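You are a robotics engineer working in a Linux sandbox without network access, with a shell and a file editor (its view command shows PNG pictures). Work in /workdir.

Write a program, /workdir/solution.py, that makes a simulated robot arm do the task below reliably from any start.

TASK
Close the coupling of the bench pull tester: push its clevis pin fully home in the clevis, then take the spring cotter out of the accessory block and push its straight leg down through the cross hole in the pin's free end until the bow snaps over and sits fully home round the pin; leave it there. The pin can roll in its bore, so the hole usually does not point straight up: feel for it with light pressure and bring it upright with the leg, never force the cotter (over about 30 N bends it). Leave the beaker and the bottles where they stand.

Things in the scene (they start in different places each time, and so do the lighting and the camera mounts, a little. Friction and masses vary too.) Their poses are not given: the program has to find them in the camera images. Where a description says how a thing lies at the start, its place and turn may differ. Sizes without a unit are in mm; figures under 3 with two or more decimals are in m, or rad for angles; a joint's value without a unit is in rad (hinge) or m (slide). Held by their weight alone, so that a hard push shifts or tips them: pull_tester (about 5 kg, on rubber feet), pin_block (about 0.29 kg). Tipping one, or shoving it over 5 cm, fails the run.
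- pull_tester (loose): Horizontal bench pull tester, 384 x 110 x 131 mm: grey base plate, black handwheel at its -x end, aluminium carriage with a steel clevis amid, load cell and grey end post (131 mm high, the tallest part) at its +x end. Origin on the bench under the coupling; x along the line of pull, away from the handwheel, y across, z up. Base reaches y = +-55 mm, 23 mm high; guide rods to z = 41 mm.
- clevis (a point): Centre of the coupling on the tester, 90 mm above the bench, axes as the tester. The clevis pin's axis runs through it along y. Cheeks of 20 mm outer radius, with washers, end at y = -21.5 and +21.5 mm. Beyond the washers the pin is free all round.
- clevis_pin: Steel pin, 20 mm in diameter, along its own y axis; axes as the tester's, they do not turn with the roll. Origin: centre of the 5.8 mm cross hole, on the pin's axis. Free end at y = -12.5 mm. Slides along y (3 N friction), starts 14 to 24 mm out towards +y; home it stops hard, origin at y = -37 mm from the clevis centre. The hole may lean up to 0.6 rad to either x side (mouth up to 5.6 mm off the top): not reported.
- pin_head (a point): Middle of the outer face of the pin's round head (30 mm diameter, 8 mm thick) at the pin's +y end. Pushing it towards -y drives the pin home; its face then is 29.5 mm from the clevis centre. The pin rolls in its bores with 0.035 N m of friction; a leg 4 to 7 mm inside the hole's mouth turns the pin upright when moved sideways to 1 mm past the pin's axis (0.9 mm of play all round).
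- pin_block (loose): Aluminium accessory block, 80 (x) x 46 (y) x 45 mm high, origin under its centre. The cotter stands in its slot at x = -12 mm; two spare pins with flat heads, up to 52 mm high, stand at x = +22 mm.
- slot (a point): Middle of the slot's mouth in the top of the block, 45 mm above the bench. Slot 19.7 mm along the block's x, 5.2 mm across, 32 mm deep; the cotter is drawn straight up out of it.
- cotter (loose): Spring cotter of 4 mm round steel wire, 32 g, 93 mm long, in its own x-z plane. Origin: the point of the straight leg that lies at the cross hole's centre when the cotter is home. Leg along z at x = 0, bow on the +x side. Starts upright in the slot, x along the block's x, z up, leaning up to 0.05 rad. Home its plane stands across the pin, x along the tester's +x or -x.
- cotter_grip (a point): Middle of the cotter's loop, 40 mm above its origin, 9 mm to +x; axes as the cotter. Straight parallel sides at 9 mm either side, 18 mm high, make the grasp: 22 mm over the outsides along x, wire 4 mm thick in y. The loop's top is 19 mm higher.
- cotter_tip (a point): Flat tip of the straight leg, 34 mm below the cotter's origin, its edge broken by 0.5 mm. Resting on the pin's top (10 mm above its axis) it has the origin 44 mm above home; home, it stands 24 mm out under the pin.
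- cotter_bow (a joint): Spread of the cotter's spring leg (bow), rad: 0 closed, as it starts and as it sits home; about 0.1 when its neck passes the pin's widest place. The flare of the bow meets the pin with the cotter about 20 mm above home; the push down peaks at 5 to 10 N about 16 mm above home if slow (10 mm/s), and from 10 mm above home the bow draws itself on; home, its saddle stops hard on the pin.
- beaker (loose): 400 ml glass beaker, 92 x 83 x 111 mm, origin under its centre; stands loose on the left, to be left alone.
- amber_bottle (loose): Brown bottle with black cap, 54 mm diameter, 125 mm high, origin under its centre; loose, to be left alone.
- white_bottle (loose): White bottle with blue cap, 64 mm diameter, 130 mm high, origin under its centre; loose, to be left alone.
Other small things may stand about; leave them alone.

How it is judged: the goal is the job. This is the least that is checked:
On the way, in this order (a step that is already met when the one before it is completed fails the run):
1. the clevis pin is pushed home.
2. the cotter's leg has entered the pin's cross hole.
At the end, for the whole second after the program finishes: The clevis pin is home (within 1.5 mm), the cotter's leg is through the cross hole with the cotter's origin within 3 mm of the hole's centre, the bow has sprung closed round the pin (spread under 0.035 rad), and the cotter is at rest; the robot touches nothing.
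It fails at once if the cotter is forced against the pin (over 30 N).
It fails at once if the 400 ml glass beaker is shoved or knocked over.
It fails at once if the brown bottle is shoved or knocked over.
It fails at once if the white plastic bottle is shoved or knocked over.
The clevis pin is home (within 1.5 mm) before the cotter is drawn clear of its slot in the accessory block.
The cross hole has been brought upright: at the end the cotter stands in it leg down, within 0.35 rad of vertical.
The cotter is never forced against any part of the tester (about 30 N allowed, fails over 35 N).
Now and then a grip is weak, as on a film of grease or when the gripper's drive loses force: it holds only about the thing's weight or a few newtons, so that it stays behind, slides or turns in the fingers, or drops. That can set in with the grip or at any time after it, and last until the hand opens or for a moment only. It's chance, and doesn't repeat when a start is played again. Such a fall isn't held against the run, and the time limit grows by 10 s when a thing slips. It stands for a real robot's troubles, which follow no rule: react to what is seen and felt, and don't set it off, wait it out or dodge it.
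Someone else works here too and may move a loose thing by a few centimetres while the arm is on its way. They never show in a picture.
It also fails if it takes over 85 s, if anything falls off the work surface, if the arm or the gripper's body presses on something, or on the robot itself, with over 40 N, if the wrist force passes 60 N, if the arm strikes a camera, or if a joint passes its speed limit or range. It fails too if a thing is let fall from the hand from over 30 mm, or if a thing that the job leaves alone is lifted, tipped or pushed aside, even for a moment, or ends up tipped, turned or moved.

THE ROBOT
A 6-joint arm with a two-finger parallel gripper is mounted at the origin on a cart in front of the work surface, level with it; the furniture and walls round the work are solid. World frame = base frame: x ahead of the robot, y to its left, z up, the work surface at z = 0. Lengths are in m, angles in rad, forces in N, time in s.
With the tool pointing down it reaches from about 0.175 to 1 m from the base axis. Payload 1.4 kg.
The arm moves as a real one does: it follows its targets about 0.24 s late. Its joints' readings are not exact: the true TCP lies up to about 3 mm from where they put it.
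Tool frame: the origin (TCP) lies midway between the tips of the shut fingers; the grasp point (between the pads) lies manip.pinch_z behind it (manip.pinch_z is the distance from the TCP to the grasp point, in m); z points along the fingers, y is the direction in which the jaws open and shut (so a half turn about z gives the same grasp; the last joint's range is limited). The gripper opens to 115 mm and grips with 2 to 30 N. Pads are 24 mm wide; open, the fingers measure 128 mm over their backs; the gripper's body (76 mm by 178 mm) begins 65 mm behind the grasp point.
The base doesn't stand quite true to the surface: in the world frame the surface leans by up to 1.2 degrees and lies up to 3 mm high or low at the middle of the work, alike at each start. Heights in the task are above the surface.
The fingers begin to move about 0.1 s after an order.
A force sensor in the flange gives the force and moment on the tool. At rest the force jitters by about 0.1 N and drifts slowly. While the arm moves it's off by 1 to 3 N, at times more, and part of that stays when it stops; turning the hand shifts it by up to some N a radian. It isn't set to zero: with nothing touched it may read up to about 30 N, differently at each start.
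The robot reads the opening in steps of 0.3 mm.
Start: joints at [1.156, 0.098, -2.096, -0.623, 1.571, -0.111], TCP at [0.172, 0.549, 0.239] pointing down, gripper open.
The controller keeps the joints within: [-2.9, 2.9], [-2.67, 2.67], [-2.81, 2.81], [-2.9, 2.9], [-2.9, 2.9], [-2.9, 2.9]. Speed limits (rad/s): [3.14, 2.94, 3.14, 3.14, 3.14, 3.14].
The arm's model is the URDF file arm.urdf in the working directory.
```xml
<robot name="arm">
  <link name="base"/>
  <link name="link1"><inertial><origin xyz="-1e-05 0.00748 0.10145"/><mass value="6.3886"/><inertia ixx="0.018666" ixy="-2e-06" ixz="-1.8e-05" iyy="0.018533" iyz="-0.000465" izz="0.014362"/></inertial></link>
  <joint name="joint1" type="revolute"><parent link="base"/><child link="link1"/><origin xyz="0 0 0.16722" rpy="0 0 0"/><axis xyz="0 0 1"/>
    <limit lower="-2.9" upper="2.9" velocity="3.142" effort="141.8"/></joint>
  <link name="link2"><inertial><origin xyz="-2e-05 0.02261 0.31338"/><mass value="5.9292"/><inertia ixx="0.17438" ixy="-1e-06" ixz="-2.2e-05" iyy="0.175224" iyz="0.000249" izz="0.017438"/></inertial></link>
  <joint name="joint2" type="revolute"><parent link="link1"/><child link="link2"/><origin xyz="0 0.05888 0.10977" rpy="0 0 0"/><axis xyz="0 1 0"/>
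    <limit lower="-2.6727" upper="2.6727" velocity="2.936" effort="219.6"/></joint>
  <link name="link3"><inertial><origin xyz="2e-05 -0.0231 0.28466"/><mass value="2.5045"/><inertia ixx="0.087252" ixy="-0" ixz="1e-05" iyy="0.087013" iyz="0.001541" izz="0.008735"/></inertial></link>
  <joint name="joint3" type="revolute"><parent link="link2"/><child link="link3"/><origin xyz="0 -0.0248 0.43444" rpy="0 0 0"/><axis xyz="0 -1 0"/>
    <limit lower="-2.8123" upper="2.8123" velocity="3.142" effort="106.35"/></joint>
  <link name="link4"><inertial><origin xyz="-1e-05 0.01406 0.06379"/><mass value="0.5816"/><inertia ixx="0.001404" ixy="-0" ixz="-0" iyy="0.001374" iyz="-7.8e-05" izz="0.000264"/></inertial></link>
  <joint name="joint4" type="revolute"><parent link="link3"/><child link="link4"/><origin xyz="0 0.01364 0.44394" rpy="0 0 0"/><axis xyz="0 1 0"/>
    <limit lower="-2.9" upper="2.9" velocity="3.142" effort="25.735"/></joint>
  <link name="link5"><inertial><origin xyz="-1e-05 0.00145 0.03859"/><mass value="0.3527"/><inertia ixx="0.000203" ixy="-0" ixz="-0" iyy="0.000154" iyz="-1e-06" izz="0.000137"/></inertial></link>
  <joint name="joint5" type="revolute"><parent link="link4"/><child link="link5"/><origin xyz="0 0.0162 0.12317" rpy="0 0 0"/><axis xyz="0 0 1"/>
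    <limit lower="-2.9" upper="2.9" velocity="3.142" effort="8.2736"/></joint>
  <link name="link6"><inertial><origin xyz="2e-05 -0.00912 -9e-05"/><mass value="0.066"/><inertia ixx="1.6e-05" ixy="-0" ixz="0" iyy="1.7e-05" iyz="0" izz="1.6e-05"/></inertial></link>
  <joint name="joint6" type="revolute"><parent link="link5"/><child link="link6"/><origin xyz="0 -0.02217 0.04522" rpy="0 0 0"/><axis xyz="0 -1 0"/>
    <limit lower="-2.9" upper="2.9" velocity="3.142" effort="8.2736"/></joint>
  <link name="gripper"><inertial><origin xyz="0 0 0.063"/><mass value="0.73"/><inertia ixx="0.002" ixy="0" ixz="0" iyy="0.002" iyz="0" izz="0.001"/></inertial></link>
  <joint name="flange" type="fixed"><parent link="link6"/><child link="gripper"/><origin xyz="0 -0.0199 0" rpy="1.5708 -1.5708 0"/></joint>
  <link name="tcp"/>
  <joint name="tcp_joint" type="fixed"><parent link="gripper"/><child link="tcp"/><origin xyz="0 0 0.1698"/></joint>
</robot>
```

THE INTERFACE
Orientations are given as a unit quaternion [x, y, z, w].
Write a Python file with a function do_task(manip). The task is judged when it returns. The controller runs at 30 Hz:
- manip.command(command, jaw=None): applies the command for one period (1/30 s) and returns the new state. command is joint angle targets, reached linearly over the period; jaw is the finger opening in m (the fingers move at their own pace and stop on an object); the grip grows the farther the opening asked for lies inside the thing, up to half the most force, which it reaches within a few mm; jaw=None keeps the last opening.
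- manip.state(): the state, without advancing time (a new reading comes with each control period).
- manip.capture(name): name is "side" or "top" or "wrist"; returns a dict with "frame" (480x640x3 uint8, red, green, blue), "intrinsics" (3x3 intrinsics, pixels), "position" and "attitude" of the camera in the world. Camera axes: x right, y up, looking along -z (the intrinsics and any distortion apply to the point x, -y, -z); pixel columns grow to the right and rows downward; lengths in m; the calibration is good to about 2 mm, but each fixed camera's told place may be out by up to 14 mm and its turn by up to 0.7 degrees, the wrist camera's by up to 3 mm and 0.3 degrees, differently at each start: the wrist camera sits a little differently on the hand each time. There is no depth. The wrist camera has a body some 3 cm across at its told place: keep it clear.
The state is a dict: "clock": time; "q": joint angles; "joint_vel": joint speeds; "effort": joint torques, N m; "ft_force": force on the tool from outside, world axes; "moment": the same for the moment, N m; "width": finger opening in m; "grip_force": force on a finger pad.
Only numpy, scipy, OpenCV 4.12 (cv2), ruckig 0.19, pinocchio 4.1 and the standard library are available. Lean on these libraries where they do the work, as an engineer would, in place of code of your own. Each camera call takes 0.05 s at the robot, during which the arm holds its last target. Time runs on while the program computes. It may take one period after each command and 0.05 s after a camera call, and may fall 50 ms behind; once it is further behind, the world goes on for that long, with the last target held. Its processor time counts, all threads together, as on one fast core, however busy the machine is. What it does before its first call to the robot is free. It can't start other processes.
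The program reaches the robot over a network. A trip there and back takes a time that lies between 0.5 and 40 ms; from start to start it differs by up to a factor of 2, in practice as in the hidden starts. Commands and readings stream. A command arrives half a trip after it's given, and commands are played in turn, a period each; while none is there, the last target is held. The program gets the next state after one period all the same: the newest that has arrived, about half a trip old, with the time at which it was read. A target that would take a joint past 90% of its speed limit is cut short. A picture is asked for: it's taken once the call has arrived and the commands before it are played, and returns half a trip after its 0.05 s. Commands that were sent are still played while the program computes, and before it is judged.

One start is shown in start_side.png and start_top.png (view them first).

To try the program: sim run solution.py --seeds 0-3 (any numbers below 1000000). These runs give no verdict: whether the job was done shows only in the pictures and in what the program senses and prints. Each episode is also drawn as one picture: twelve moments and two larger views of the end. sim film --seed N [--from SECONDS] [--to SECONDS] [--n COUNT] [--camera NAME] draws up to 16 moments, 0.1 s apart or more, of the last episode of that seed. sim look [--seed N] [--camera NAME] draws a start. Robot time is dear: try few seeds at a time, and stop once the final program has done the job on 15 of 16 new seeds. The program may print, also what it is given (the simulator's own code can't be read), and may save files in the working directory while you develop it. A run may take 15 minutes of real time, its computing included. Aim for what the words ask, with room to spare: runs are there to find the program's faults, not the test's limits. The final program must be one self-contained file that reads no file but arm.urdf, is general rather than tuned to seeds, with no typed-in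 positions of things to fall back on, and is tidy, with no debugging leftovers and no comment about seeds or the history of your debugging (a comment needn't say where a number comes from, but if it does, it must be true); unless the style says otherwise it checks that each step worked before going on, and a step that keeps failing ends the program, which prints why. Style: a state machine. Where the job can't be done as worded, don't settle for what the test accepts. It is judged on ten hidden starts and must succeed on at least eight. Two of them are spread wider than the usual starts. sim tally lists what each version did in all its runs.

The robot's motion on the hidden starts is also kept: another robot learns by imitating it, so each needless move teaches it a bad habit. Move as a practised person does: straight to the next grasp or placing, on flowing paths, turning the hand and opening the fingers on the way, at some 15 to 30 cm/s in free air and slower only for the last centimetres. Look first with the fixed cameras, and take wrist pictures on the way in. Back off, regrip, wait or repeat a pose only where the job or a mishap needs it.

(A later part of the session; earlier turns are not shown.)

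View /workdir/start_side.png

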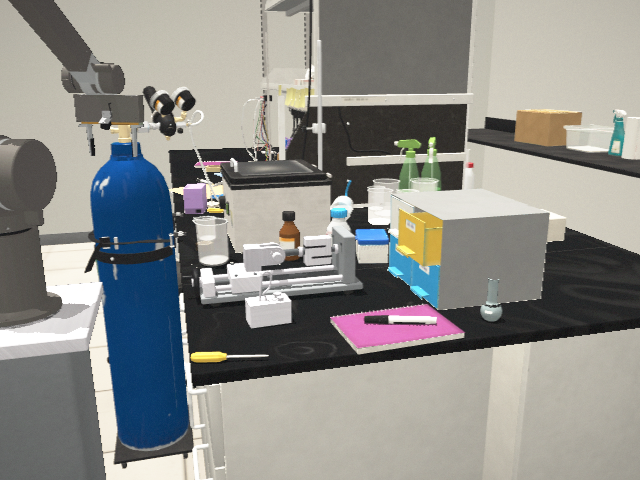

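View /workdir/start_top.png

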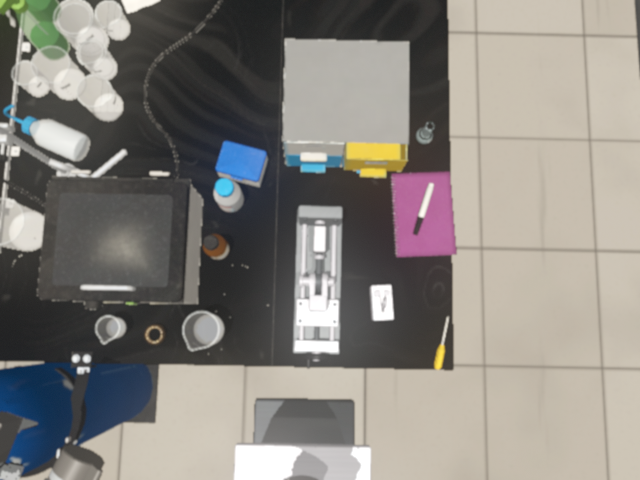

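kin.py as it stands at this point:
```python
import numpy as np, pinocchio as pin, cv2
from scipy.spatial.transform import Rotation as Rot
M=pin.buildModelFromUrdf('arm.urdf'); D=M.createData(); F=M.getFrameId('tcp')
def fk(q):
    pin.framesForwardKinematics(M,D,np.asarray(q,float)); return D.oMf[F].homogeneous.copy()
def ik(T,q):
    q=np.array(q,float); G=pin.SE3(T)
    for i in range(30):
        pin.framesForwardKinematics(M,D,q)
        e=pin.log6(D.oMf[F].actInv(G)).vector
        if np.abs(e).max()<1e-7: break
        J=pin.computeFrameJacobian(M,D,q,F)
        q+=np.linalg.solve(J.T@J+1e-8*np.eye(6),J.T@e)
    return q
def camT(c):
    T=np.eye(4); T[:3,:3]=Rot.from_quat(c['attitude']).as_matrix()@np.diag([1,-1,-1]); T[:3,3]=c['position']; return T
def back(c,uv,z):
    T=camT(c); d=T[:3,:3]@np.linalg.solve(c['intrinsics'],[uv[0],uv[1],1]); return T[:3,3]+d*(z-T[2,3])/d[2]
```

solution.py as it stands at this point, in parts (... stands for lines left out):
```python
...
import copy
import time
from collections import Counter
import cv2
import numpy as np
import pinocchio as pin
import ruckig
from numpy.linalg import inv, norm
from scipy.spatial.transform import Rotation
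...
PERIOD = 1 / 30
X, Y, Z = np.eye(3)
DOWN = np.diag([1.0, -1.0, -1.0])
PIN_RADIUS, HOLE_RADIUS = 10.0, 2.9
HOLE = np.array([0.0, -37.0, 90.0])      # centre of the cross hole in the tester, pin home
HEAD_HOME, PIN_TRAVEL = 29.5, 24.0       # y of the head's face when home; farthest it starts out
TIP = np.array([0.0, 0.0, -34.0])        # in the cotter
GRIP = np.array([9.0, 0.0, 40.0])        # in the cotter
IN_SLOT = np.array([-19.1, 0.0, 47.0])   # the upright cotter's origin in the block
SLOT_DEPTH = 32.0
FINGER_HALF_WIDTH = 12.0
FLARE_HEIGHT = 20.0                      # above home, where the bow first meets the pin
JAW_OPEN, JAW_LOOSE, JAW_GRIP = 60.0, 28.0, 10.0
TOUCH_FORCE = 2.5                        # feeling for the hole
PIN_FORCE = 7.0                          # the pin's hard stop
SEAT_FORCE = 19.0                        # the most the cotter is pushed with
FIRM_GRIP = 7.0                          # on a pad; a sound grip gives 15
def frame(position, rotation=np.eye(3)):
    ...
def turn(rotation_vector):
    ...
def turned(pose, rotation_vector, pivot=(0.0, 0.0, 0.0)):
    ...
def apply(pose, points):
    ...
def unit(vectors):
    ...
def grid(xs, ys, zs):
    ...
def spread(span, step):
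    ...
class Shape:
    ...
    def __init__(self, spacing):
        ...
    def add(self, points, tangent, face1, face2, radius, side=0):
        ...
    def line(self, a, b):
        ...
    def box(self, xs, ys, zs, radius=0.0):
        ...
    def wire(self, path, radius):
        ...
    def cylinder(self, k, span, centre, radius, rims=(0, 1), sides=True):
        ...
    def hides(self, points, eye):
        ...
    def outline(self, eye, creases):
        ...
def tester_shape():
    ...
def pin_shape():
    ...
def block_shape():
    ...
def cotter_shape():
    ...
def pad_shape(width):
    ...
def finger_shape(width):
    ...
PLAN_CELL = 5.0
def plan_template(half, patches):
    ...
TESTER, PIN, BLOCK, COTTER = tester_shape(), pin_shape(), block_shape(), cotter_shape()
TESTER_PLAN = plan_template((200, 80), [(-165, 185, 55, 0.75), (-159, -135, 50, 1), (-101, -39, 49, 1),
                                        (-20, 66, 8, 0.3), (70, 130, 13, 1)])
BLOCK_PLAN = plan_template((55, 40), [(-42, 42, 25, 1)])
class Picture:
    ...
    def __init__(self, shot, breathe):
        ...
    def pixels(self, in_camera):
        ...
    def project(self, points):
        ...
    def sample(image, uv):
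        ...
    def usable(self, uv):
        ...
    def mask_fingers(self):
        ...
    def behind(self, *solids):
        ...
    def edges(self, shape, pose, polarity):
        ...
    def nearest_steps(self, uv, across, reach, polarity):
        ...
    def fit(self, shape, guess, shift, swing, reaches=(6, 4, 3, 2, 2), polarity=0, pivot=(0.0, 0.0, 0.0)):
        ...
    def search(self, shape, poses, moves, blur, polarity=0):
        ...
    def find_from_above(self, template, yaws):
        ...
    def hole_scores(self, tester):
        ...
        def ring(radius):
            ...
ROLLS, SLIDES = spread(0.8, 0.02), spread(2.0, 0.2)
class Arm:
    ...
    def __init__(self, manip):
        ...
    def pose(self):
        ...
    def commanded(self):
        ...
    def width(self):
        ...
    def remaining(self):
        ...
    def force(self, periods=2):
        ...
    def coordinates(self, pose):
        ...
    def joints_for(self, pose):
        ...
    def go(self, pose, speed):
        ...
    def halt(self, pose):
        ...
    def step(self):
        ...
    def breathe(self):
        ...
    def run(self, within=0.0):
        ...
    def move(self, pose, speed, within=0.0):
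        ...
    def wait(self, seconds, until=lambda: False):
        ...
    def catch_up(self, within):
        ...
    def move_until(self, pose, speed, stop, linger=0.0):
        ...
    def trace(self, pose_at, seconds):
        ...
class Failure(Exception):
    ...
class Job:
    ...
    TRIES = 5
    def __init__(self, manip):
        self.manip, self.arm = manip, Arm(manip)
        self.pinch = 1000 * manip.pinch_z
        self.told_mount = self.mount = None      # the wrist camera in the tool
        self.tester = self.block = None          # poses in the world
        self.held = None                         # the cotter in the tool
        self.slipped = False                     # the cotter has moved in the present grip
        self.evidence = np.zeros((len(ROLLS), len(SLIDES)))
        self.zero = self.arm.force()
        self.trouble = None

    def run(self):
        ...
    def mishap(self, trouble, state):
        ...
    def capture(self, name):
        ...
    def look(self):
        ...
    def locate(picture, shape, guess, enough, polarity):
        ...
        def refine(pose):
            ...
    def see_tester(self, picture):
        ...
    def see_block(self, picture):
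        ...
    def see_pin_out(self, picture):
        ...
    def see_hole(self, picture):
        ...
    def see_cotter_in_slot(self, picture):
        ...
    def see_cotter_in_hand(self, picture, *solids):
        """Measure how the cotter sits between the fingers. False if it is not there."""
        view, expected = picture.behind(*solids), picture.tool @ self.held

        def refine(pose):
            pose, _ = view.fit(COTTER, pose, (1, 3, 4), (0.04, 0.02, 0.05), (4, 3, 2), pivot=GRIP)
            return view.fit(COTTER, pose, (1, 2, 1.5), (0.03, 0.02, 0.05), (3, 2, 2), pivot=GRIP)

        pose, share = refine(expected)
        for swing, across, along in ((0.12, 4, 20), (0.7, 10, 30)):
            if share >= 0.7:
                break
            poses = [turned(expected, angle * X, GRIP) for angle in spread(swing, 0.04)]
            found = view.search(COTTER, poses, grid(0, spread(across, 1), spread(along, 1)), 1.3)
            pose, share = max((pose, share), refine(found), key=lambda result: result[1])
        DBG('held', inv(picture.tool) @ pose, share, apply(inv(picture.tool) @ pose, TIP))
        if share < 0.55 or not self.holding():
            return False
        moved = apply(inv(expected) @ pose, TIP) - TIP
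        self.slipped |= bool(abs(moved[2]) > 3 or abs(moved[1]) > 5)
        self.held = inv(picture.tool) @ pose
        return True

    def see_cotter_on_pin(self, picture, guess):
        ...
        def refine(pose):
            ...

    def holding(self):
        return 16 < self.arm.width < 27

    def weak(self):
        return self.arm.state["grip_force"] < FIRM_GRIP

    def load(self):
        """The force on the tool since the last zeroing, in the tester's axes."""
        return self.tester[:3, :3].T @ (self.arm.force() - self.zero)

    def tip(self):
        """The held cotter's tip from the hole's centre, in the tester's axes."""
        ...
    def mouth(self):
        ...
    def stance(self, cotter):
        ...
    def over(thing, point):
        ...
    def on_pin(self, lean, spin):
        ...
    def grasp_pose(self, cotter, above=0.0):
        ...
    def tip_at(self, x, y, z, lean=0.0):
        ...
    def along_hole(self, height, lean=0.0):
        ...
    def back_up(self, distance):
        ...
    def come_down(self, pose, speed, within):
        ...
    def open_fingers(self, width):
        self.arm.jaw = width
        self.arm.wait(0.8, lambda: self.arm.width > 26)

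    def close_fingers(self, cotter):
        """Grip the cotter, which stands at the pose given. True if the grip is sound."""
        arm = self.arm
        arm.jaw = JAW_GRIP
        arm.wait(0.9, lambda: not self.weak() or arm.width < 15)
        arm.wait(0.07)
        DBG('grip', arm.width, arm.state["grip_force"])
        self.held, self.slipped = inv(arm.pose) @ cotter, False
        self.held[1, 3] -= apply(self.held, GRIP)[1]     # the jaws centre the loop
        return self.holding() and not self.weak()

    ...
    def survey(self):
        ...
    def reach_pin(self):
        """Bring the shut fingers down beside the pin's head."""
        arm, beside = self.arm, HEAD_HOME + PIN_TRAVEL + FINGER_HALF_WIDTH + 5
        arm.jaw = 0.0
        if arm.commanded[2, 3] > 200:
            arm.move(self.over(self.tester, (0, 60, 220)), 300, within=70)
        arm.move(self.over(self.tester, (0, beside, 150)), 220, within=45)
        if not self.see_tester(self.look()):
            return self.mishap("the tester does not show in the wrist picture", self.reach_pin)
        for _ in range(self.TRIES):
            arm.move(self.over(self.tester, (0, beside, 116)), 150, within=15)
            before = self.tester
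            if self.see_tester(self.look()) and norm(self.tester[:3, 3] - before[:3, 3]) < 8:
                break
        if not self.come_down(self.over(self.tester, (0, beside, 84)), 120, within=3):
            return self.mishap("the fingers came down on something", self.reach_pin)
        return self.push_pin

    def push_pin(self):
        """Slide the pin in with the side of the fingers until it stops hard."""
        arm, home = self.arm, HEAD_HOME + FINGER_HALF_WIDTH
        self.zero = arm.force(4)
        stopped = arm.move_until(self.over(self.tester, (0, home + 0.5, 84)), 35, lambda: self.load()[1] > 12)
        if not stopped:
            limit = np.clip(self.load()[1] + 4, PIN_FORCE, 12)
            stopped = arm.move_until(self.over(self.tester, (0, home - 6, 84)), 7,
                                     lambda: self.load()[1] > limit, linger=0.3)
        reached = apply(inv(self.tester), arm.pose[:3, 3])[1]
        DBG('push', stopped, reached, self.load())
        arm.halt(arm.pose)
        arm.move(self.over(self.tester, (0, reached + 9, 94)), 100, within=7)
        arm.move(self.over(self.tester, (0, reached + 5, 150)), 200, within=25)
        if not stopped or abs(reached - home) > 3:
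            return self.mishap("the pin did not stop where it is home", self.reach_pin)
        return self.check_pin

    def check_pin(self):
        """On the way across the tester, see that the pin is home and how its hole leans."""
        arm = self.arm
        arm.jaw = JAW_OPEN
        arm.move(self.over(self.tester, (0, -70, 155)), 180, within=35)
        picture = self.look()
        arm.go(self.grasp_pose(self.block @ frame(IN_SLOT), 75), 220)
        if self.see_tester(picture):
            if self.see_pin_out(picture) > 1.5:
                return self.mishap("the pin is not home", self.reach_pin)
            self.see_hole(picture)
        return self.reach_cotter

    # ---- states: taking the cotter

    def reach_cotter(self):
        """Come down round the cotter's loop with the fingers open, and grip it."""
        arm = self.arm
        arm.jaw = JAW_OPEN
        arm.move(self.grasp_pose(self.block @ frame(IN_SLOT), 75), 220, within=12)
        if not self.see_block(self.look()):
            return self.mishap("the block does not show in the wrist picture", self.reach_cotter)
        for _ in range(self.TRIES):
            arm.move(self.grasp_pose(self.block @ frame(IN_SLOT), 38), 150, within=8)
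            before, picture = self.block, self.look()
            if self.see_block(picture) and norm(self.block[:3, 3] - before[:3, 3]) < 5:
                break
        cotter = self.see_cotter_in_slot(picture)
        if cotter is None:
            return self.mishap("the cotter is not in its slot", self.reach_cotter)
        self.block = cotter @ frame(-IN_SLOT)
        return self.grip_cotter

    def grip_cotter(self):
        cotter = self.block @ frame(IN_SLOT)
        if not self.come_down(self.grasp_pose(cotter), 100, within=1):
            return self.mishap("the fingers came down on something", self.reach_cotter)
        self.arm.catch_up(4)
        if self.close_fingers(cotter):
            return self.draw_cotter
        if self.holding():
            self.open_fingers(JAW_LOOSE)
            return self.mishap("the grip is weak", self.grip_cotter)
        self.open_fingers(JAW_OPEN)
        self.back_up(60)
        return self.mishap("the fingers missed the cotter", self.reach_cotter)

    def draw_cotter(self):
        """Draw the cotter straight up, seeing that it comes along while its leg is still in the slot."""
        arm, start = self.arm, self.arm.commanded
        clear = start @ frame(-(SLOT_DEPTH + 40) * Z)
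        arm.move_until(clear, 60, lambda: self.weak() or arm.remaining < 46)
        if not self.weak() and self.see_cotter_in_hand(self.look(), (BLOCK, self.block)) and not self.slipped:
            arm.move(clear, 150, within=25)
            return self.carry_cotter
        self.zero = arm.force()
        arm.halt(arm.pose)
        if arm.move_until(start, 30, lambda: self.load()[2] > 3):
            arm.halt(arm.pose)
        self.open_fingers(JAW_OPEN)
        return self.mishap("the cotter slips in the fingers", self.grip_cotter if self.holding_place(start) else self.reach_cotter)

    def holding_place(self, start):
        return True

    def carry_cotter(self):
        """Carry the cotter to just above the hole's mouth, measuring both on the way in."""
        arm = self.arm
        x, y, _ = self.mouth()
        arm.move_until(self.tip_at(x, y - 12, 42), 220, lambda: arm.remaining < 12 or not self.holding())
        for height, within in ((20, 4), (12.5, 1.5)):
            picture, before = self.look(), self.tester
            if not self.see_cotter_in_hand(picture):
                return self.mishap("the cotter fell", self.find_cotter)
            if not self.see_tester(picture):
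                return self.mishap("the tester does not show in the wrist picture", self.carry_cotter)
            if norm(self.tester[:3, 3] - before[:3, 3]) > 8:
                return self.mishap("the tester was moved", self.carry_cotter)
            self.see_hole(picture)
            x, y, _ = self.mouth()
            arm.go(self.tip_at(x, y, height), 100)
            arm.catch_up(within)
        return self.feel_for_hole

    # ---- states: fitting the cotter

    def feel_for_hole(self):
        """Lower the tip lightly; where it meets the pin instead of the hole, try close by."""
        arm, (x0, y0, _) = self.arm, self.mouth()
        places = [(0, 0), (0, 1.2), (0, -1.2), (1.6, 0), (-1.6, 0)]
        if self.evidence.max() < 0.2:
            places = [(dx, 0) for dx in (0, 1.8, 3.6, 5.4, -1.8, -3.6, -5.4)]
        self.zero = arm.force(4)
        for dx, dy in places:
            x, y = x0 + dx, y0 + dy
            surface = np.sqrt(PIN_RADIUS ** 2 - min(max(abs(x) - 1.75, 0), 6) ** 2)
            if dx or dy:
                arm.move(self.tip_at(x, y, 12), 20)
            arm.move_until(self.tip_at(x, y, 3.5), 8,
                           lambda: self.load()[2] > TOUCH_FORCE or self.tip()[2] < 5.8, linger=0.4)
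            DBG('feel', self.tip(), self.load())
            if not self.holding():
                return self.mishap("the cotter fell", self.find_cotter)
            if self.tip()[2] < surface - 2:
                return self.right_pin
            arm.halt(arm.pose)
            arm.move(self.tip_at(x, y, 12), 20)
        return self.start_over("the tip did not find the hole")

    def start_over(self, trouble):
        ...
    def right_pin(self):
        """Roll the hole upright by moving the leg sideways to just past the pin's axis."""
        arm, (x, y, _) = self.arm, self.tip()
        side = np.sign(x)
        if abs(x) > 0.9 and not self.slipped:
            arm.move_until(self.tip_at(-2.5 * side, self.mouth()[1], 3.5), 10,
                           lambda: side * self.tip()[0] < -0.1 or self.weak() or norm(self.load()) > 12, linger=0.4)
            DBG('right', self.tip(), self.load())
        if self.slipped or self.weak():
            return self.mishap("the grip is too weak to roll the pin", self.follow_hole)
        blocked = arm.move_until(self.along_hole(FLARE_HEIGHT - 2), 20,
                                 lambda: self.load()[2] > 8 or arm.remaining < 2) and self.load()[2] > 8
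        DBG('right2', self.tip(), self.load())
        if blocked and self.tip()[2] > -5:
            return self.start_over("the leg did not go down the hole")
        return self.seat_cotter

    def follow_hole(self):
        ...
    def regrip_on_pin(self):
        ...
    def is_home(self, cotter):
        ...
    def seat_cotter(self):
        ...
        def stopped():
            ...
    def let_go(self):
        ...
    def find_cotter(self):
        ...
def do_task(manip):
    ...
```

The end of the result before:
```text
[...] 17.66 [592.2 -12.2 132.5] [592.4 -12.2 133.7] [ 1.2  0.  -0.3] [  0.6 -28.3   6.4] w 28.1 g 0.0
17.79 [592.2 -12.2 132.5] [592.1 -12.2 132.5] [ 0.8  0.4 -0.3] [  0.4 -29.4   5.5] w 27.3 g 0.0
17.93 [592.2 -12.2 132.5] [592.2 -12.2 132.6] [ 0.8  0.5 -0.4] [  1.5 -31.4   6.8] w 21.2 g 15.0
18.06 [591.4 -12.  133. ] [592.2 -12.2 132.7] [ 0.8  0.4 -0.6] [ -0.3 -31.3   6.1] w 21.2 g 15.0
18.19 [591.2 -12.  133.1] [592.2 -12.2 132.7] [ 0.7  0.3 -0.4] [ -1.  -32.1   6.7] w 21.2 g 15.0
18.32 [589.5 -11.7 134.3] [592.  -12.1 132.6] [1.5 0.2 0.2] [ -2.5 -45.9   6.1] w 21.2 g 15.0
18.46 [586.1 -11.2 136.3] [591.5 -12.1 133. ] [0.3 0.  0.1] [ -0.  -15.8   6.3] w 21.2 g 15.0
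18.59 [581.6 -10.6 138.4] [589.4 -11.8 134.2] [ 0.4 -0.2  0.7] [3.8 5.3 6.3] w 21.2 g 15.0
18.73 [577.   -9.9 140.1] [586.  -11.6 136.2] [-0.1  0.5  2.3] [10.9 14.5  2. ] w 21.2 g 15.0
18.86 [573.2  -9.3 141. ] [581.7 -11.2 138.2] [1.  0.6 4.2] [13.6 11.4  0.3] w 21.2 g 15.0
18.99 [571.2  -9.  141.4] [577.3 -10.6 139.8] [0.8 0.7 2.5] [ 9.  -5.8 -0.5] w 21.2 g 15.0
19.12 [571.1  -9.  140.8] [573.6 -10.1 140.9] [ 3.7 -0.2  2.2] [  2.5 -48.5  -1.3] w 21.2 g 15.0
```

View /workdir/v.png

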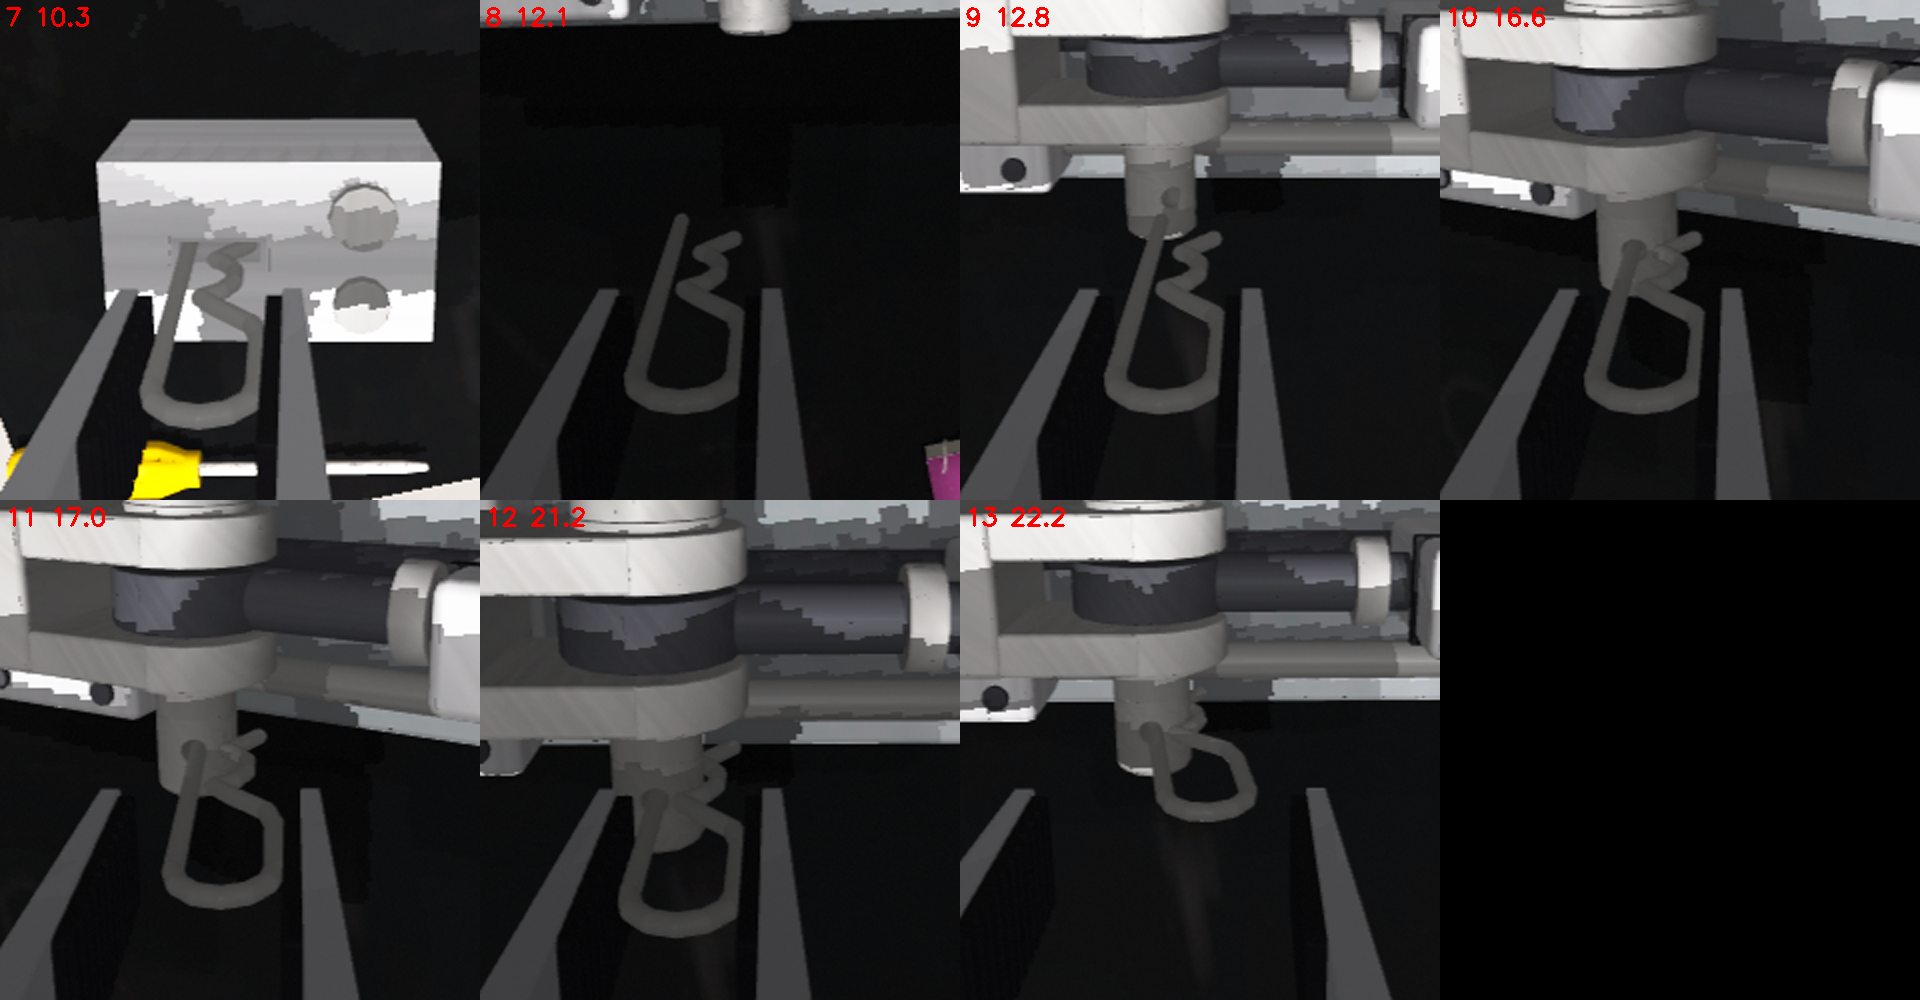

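```bash
cd /workdir; cat > plot.py <<'E'
import sys,pickle,numpy as np,cv2
from kin import fk
ims=[]
for f in sys.argv[1:]:
    shots,log,ex=pickle.load(open(f,'rb'))
    t=np.array([s['clock'] for q,j,s in log]); p=np.array([fk(s['q'])[:3,3]*1000 for q,j,s in log]); w=np.array([s['width']*1000 for q,j,s in log])
    v=np.linalg.norm(np.diff(p,axis=0),axis=1)/np.maximum(np.diff(t),1e-3); im=np.full((400,1800,3),255,np.uint8); k=1800/max(t[-1],22)
    for y in range(0,400,50): cv2.line(im,(0,399-y),(1800,399-y),(220,220,220)); cv2.putText(im,str(y),(0,395-y),0,.4,0)
    for s in range(int(t[-1])+1): cv2.putText(im,str(s),(int(s*k),12),0,.4,0)
    for s in shots: cv2.line(im,(int(s['state']['clock']*k),20),(int(s['state']['clock']*k),400),(0,200,255))
    for tt,y,c in((t[1:],v,(0,0,255)),(t,p[:,2],(255,0,0)),(t,w,(0,150,0))): cv2.polylines(im,[np.c_[tt*k,399-y].astype(np.int32)],False,c,1,cv2.LINE_AA)
    ims.append(im)
cv2.imwrite('v.png',np.vstack(ims))
E
python plot.py data/run_214664_582.pkl data/run_214695_217.pkl
```

View /workdir/v.png

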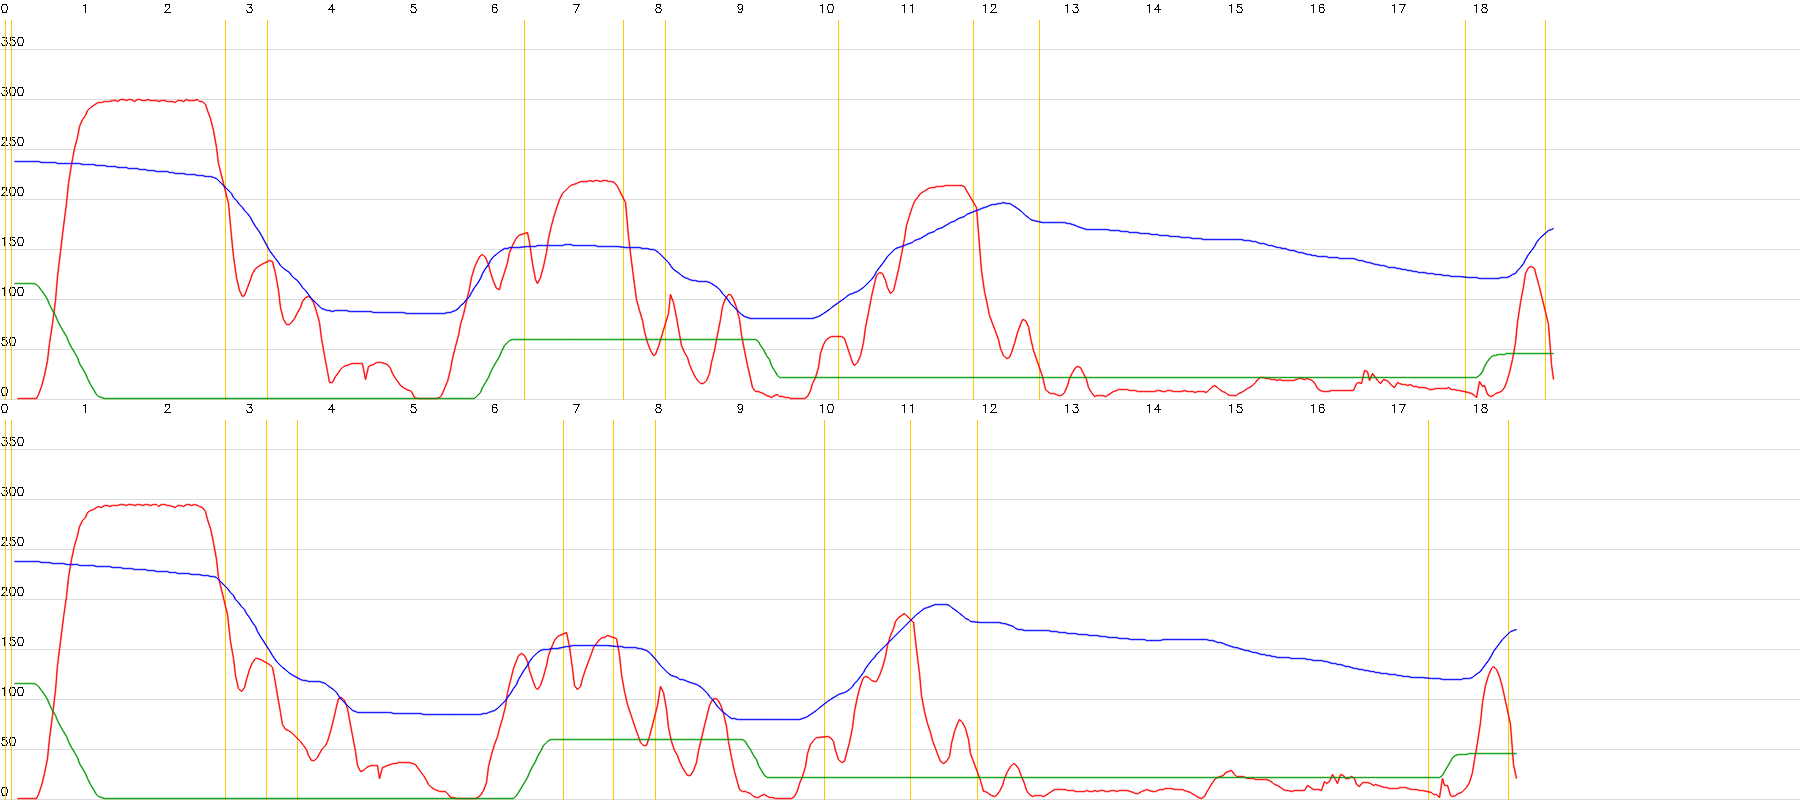

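```bash
cd /workdir; cat > ed.py <<'E'
import re
def edit(pairs,f='solution.py'):
    s=open(f).read()
    for a,b in pairs:
        assert s.count(a)==1,(s.count(a),a); s=s.replace(a,b)
    open(f,'w').write(s)
def method(name,new,f='solution.py'):
    s=open(f).read(); i=s.index('    def %s('%name); m=re.search(r'\n\n(    def |    @|    # ----|\n)',s[i:]); j=i+m.start()
    s=s[:i]+new.strip('\n')+s[j:] if new else s[:i]+s[j+2:]
    open(f,'w').write(s)
E
python - <<'E'
from ed import *
edit([("        self.slipped = False                     # the cotter has moved in the present grip\n",""),
("""        moved = apply(inv(expected) @ pose, TIP) - TIP
        self.slipped |= bool(abs(moved[2]) > 3 or abs(moved[1]) > 5)
""",""),
("self.held, self.slipped = inv(arm.pose) @ cotter, False","self.held = inv(arm.pose) @ cotter"),
("abs(x) > 0.9 and not self.slipped:","abs(x) > 0.9 and not self.poor_grip():"),
("if self.slipped or self.weak():","if self.poor_grip():"),
("the grip is too weak to roll","the grip is too poor to roll"),
("    def load(self):",'''    def slide(self):
        """How far the cotter has slid out of the fingers from a proper grip."""
        return apply(self.held, GRIP)[2] + self.pinch

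    def poor_grip(self):
        return self.weak() or self.slide() > 9 or abs(self.held[0, 2]) > 0.15

    def load(self):'''),
("self.arm.width > 26)","self.arm.width > 0.6 * width + 9)"),
("(0, beside, 116)), 150, within=15)","(0, beside, 114)), 110, within=14)"),
("(0, beside, 84)), 120, within=3)","(0, beside, 84)), 100, within=4)"),
])
method('holding_place','')
method('reach_cotter','''
    def reach_cotter(self):
        """Bring the open fingers over the cotter's loop."""
        arm = self.arm
        arm.jaw = JAW_OPEN
        arm.move(self.grasp_pose(self.block @ frame(IN_SLOT), 75), 220, within=32)
        self.see_block(self.look())
        arm.move(self.grasp_pose(self.block @ frame(IN_SLOT), 35), 100, within=13)
        for _ in range(self.TRIES):
            before, picture = self.block, self.look()
            if not self.see_block(picture):
                return self.mishap("the block does not show in the wrist picture", self.reach_cotter)
            if norm(self.block[:3, 3] - before[:3, 3]) < 6:
                break
            arm.move(self.grasp_pose(self.block @ frame(IN_SLOT), 35), 150)
        cotter = self.see_cotter_in_slot(picture)
        if cotter is None:
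            return self.mishap("the cotter is not in its slot", self.find_cotter)
        self.block = cotter @ frame(-IN_SLOT)
        return self.grip_cotter
''')
edit([("self.grasp_pose(cotter), 100, within=1)","self.grasp_pose(cotter), 80, within=1)"),("self.arm.catch_up(4)","self.arm.catch_up(8)")])
method('draw_cotter','''
    def draw_cotter(self):
        """Draw the cotter straight up, seeing that it comes along while its leg is still in the slot."""
        arm, start = self.arm, self.arm.commanded
        clear = start @ frame(-(SLOT_DEPTH + 45) * Z)
        arm.move_until(clear, 70, lambda: self.weak() or arm.remaining < 50)
        if not self.weak() and self.see_cotter_in_hand(self.look(), (BLOCK, self.block)) and self.slide() < 4:
            arm.move(clear, 150, within=30)
            return self.carry_cotter
        self.zero = arm.force()
        arm.halt(arm.pose)
        if arm.move_until(start, 30, lambda: self.load()[2] > 3):
            arm.halt(arm.pose)
        self.open_fingers(JAW_LOOSE if self.holding() else JAW_OPEN)
        return self.mishap("the cotter slips in the fingers", self.grip_cotter)
''')
method('carry_cotter','''
    def carry_cotter(self):
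        """Carry the cotter to just above the hole's mouth, measuring both on the way in."""
        arm = self.arm
        x, y, _ = self.mouth()
        arm.move_until(self.tip_at(x, y - 8, 42), 220, lambda: arm.remaining < 28 or not self.holding())
        for height, speed, within in ((15, 110, 6.5), (12, 20, 4)):
            picture, before = self.look(), self.tester
            if not self.see_cotter_in_hand(picture):
                return self.mishap("the cotter fell", self.find_cotter)
            if not self.see_tester(picture):
                return self.mishap("the tester does not show in the wrist picture", self.carry_cotter)
            if norm(self.tester[:3, 3] - before[:3, 3]) > 8:
                return self.mishap("the tester was moved", self.carry_cotter)
            self.see_hole(picture)
            x, y, _ = self.mouth()
            arm.move(self.tip_at(x, y, height), speed, within=0.5)
            arm.catch_up(within)
        return self.feel_for_hole
''')
edit([("""        self.zero = arm.force(4)
        for dx, dy in places:""","""        self.zero = arm.force(3)
        for dx, dy in places:"""),("self.tip_at(x, y, 3.5), 8,","self.tip_at(x, y, 3.5), 10,")])
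E
cat > go.sh <<'E'
cat solution.py rec.py > dev.py; sim run dev.py --seeds $1 > last.log; cat last.log >> all.log
grep -vE "first|locate|drawn| hole |pin out|pads|slot \[|s  (survey|reach_pin|push_pin|check_pin|reach_cotter|carry_cotter|feel_for|right_pin|seat_cotter|let_go|grip_cotter|draw_cotter)|printed|right2" last.log | sed 's/(forces smoothed.*limit)//'
E
sh go.sh 10-21
```

```text
seed 10: ran (19.73 s)
  peaks : {'wrist_N': 12.47, 'joint_speed': 0.49}
          5.53 push 1.0 41.76 [0.37 7.21 1.85]
          9.55 grip 21.24 15.0
          10.16 held [-0.1 -9.4 30. ][179.9  -0.5  89.1] 0.91 [-0.11 -9.71 64.  ]
          11.40 held [-0.  -9.5 30.2][-179.8   -0.5   88.9] 0.92 [ 0.05 -9.77 64.21]
          12.25 held [-0.1 -9.5 30.1][-179.8   -0.6   88.3] 0.89 [-0.03 -9.85 64.14]
          13.45 feel [-3.64 -0.02  5.55] [-0.07  0.53 -0.38]
          14.25 right [0.42 0.13 2.81] [-3.36  0.61 -0.26]
          17.18 seat [  0.43  -0.07 -34.23] [-1.53  0.42  4.12]
          17.26 on pin [ 0.9 -0.  -0.6][ 0.2 -0.7  0.7] 0.81
          18.41 on pin [0.3 0.1 1.4][1.  8.  0.9] 0.82
    The coupling is closed.
    data/run_214849_714.pkl
seed 11: ran (21.35 s)
  peaks : {'wrist_N': 11.27, 'joint_speed': 0.21}
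          5.72 push 1.0 41.6 [1.32 8.29 0.51]
          10.00 grip 21.24 14.99
          10.62 held [ 0.2 -9.8 29.8][-180.    -1.1   90.3] 0.76 [  0.26 -10.39  63.81]
          11.87 held [-0.4 -9.8 31.5][-179.7   -0.9   90.7] 0.86 [ -0.19 -10.35  65.51]
          13.58 held [ 0.  -9.8 30.7][-179.8   -0.9   90.6] 0.89 [  0.14 -10.33  64.71]
          14.95 feel [4.75 0.2  5.7 ] [-0.34  0.02  1.18]
          15.82 right [-0.37  0.16  3.83] [ 3.06 -0.62  0.01]
          18.75 seat [  0.39   0.03 -34.08] [-1.47  0.01  4.74]
          18.83 on pin [ 0.8  0.1 -0.4][ 0.1 -0.6  0. ] 0.74
          20.02 on pin [0.5 0.1 1.1][-0.3  8.1  0.6] 0.78
    The coupling is closed.
    data/run_214854_452.pkl
seed 12: ran (19.31 s)
  peaks : {'wrist_N': 13.07, 'joint_speed': 0.49}
          5.38 push 1.0 41.73 [0.86 7.21 2.5 ]
          9.36 grip 21.24 15.0
          9.97 held [ 0.  -9.5 30.1][-179.9   -0.6   90.8] 0.81 [ 0.09 -9.92 64.15]
          11.14 held [ 0.3 -9.5 29.9][-179.7   -0.6   90.7] 0.87 [ 0.48 -9.85 63.94]
          12.03 held [ 0.1 -9.5 30.3][-179.5   -0.6   90.2] 0.89 [ 0.33 -9.91 64.29]
          13.19 feel [-2.36 -0.42  5.8 ] [-0.37  0.63  0.51]
          13.86 right [ 0.36 -0.35  2.82] [-3.78  0.39  1.63]
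          16.76 seat [  0.26  -0.45 -34.04] [-0.22  0.34  4.23]
          16.84 on pin [ 0.8 -0.1 -0.2][ 0.2 -0.7 -0.7] 0.8
          17.98 on pin [ 0.3 -0.   1.4][ 0.2  8.4 -0.5] 0.86
    The coupling is closed.
    data/run_214848_895.pkl
seed 13: ran (21.57 s)
  peaks : {'wrist_N': 9.93, 'joint_speed': 0.42}; upsets: ['pull_tester was moved 32 mm at 2.8 s']
          5.89 push 1.0 41.46 [0.7  7.01 1.36]
          9.87 grip 21.24 15.0
             the cotter slips in the fingers
          10.67 grip 21.24 15.0
             the cotter slips in the fingers
          11.40 grip 21.24 15.0
          12.01 held [ 0.1 -9.1 28.2][179.6  -0.1  90.4] 0.84 [-0.13 -9.15 62.24]
          13.25 held [ 0.2 -9.1 28.2][179.5  -0.   90.5] 0.87 [-0.12 -9.08 62.2 ]
          14.12 held [-0.2 -9.1 28.9][179.6  -0.1  90.3] 0.87 [-0.45 -9.19 62.94]
          15.26 feel [ 4.63 -0.    5.66] [-0.33  0.98  0.41]
          16.09 right [-0.13  0.26  3.89] [ 3.19  0.44 -0.2 ]
          19.02 seat [  0.4   -0.15 -34.14] [-0.41  0.06  4.48]
          19.11 on pin [ 0.8 -0.  -0.2][-0.1 -0.5  0.1] 0.7
          20.25 on pin [ 0.4 -0.   1.4][-0.6  8.4 -0.1] 0.78
    The coupling is closed.
    data/run_214854_382.pkl
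seed 14: ran (18.84 s)
  peaks : {'wrist_N': 10.72, 'joint_speed': 0.29}
          5.16 push 1.0 41.86 [0.43 7.07 2.28]
          8.89 grip 21.24 15.0
             the cotter slips in the fingers
          9.69 grip 21.24 15.0
          10.31 held [ 0.  -9.1 28.6][179.8  -0.1  90.4] 0.89 [-0.06 -9.11 62.57]
          11.38 held [ 0.3 -9.  28.2][179.8  -0.   91.2] 0.85 [ 0.2  -9.05 62.21]
          12.22 held [-0.4 -9.2 29.6][179.9  -0.   90.7] 0.89 [-0.49 -9.19 63.57]
          13.29 feel [ 0.61 -0.06  5.63] [0.01 0.48 0.28]
          16.29 seat [  0.45  -0.34 -34.93] [-0.38  0.03  4.5 ]
          16.38 on pin [ 0.9 -0.  -0.9][ 0.2 -0.5 -0.8] 0.8
          17.52 on pin [ 0.3 -0.   1.3][-0.4  8.6 -0.2] 0.8
    The coupling is closed.
    data/run_214881_457.pkl
seed 15: ran (23.18 s)
  peaks : {'wrist_N': 12.14, 'joint_speed': 0.33}
          5.69 push 1.0 42.07 [1.09 7.75 0.56]
          11.26 grip 21.24 15.0
          11.87 held [ 0.1 -9.4 30.3][179.8  -0.3  87.7] 0.8 [-0.06 -9.56 64.25]
          13.84 held [ 0.2 -9.4 30.2][179.9  -0.3  87.5] 0.9 [ 0.14 -9.56 64.17]
          15.59 held [ 0.2 -9.4 30.3][-180.    -0.3   87.3] 0.88 [ 0.16 -9.58 64.33]
          16.93 feel [-3.38  0.66  5.68] [ 0.51  0.37 -0.21]
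          17.69 right [0.36 0.19 2.81] [-3.42  1.   -0.08]
          20.62 seat [  0.59   0.65 -34.1 ] [-0.17  0.32  4.97]
          20.71 on pin [ 0.9 -0.  -1.4][ 0.2 -0.6  1.5] 0.79
          21.86 on pin [0.2 0.2 0.4][0.6 8.1 1.4] 0.78
    The coupling is closed.
    data/run_214895_768.pkl
seed 16: ran (20.35 s)
  peaks : {'wrist_N': 13.95, 'joint_speed': 0.27}; upsets: ['pull_tester was moved 20 mm at 2.4 s']
          5.24 push 1.0 42.02 [-0.09  7.56  1.01]
          9.72 grip 21.24 15.0
          10.32 held [ 0.2 -9.6 30.1][-179.9   -0.7   90.6] 0.87 [ 0.25 -9.97 64.11]
          11.96 held [ 0.4 -9.6 30.2][-179.6   -0.7   90.6] 0.91 [ 0.62 -9.95 64.22]
          12.77 held [ 0.3 -9.6 30.2][-179.6   -0.7   90.3] 0.88 [  0.58 -10.01  64.23]
          14.00 feel [-4.57 -0.21  5.52] [-0.09 -0.58  0.27]
          14.87 right [ 0.24 -0.15  2.79] [-4.27 -0.12  0.92]
          17.80 seat [  0.46  -0.18 -34.29] [-1.26  0.01  5.26]
          17.87 on pin [ 0.8 -0.1 -0.2][-0.  -0.5 -0.4] 0.79
          19.03 on pin [ 0.4 -0.   1.6][-0.1  8.5 -0.4] 0.82
    The coupling is closed.
    data/run_214885_67.pkl
seed 17: ran (19.32 s)
  peaks : {'wrist_N': 12.31, 'joint_speed': 0.24}
          5.37 push 1.0 41.83 [-0.56  7.67  1.51]
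          9.37 grip 21.24 15.0
          9.98 held [-0.1 -9.7 30.3][-179.9   -0.7   90.1] 0.88 [ -0.12 -10.11  64.31]
          11.27 held [-0.1 -9.7 30.4][-180.    -0.8   90.2] 0.91 [ -0.14 -10.15  64.35]
          12.11 held [-0.2 -9.7 30.5][-179.9   -0.8   90.1] 0.88 [ -0.12 -10.14  64.47]
          13.34 feel [-0.97 -0.01  5.68] [-0.19 -0.24 -0.26]
          13.81 right [0.26 0.09 3.18] [-0.81 -0.01 -0.83]
          16.77 seat [  0.44  -0.12 -34.63] [-1.04  0.31  4.7 ]
          16.85 on pin [ 0.9  0.  -1.1][ 0.4 -0.7  0. ] 0.83
          17.99 on pin [0.3 0.1 1.1][0.4 8.1 0.3] 0.79
    The coupling is closed.
    data/run_214884_14.pkl
seed 18: ran (21.47 s)
  peaks : {'wrist_N': 11.01, 'joint_speed': 0.2}; upsets: ['pull_tester was moved 35 mm at 2.9 s']
          5.89 push 1.0 41.77 [ 1.17  7.9  -0.02]
          10.31 grip 21.24 15.0
          10.93 held [-0.1 -9.6 29.7][179.8  -0.8  90.1] 0.87 [ -0.22 -10.07  63.73]
          12.54 held [-0.1 -9.6 30. ][179.9  -0.8  90.3] 0.89 [ -0.17 -10.07  63.96]
             the tester does not show in the wrist picture
          13.59 held [-0.2 -9.6 30. ][179.9  -0.8  90.3] 0.9 [ -0.21 -10.09  64.01]
          14.31 held [-0.1 -9.6 29.8][179.8  -0.8  90.2] 0.88 [ -0.24 -10.08  63.83]
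          15.57 feel [0.93 0.25 5.72] [ 0.06 -0.12  0.09]
          15.97 right [-0.4   0.04  2.83] [0.23 0.17 0.23]
          18.88 seat [  0.3    0.13 -33.71] [-1.1  -0.2   4.19]
          18.96 on pin [ 0.9  0.  -0.2][-0.  -0.8  0.3] 0.75
          20.14 on pin [0.5 0.1 0.9][-0.   8.   0.3] 0.75
    The coupling is closed.
    data/run_214918_394.pkl
seed 19: ran (20.87 s)
  peaks : {'wrist_N': 11.07, 'joint_speed': 0.4}
          5.23 push 1.0 41.67 [1.81 7.33 0.56]
          9.84 grip 21.24 15.0
          10.44 held [ 0.4 -9.3 29.4][179.8  -0.4  90.5] 0.88 [ 0.24 -9.55 63.42]
          11.92 held [ 0.2 -9.5 30.3][179.9  -0.5  91.2] 0.89 [ 0.16 -9.74 64.33]
          13.58 held [ 0.3 -9.4 30.1][-179.9   -0.4   90.9] 0.88 [ 0.36 -9.64 64.09]
          14.85 feel [2.58 0.2  5.56] [-0.2  -0.36  0.19]
          15.45 right [-0.1  -0.11  3.48] [ 2.75 -0.07 -0.48]
          18.35 seat [  0.17   0.46 -34.02] [-0.23 -0.46  4.16]
          18.42 on pin [ 0.8  0.1 -1.1][ 0.2 -1.1 -0. ] 0.75
          19.56 on pin [0.4 0.1 0. ][-0.1  8.4  1.4] 0.79
    The coupling is closed.
    data/run_214919_582.pkl
seed 20: ran (21.35 s)
  peaks : {'wrist_N': 13.15, 'joint_speed': 0.23}; upsets: ['pull_tester was moved 26 mm at 2.4 s']
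          5.44 push 1.0 41.92 [0.49 8.38 0.71]
          9.68 grip 21.24 15.0
          10.87 held [-0.1 -9.7 31.2][-179.9   -0.7   90.9] 0.69 [ -0.04 -10.16  65.19]
          12.05 held [ 0.1 -9.7 31. ][-179.7   -0.7   90.8] 0.89 [  0.3  -10.08  65.01]
          13.76 held [ 0.1 -9.7 30.7][-179.8   -0.8   90.4] 0.9 [  0.29 -10.13  64.71]
          15.03 feel [-4.07  0.21  5.64] [ 0.23 -0.06  0.4 ]
          15.86 right [0.4  0.3  2.83] [-3.27  0.29  0.83]
          18.79 seat [  0.33   0.17 -34.35] [-1.04 -0.06  4.32]
          18.88 on pin [ 0.9  0.1 -0.7][ 0.2 -0.8  0. ] 0.8
          20.02 on pin [0.4 0.1 1. ][0.4 8.3 0.3] 0.82
    The coupling is closed.
    data/run_214916_718.pkl
seed 21: ran (19.95 s)
  peaks : {'wrist_N': 11.95, 'joint_speed': 0.22}
          5.54 push 1.0 41.7 [1.35 7.92 0.04]
          9.62 grip 21.24 15.0
          10.22 held [-0.1 -9.6 30.3][-179.7   -0.7   90.9] 0.86 [  0.06 -10.08  64.26]
          11.53 held [-0.2 -9.7 30.4][-179.7   -0.8   90.7] 0.91 [ -0.03 -10.14  64.39]
          12.36 held [-0.2 -9.7 30.3][-179.7   -0.8   90.6] 0.91 [ -0.01 -10.16  64.28]
          13.62 feel [ 5.13 -0.01  5.54] [ 0.14 -0.13  0.37]
          14.49 right [-0.15  0.32  3.88] [ 3.42  0.36 -0.45]
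          17.43 seat [  0.35  -0.23 -34.35] [-1.41 -0.14  4.52]
          17.50 on pin [ 0.8 -0.  -0.8][ 0.4 -0.7 -0.3] 0.81
          18.63 on pin [ 0.4 -0.1  0.8][0.4 8.8 0.3] 0.8
    The coupling is closed.
    data/run_214922_680.pkl
12 run
```

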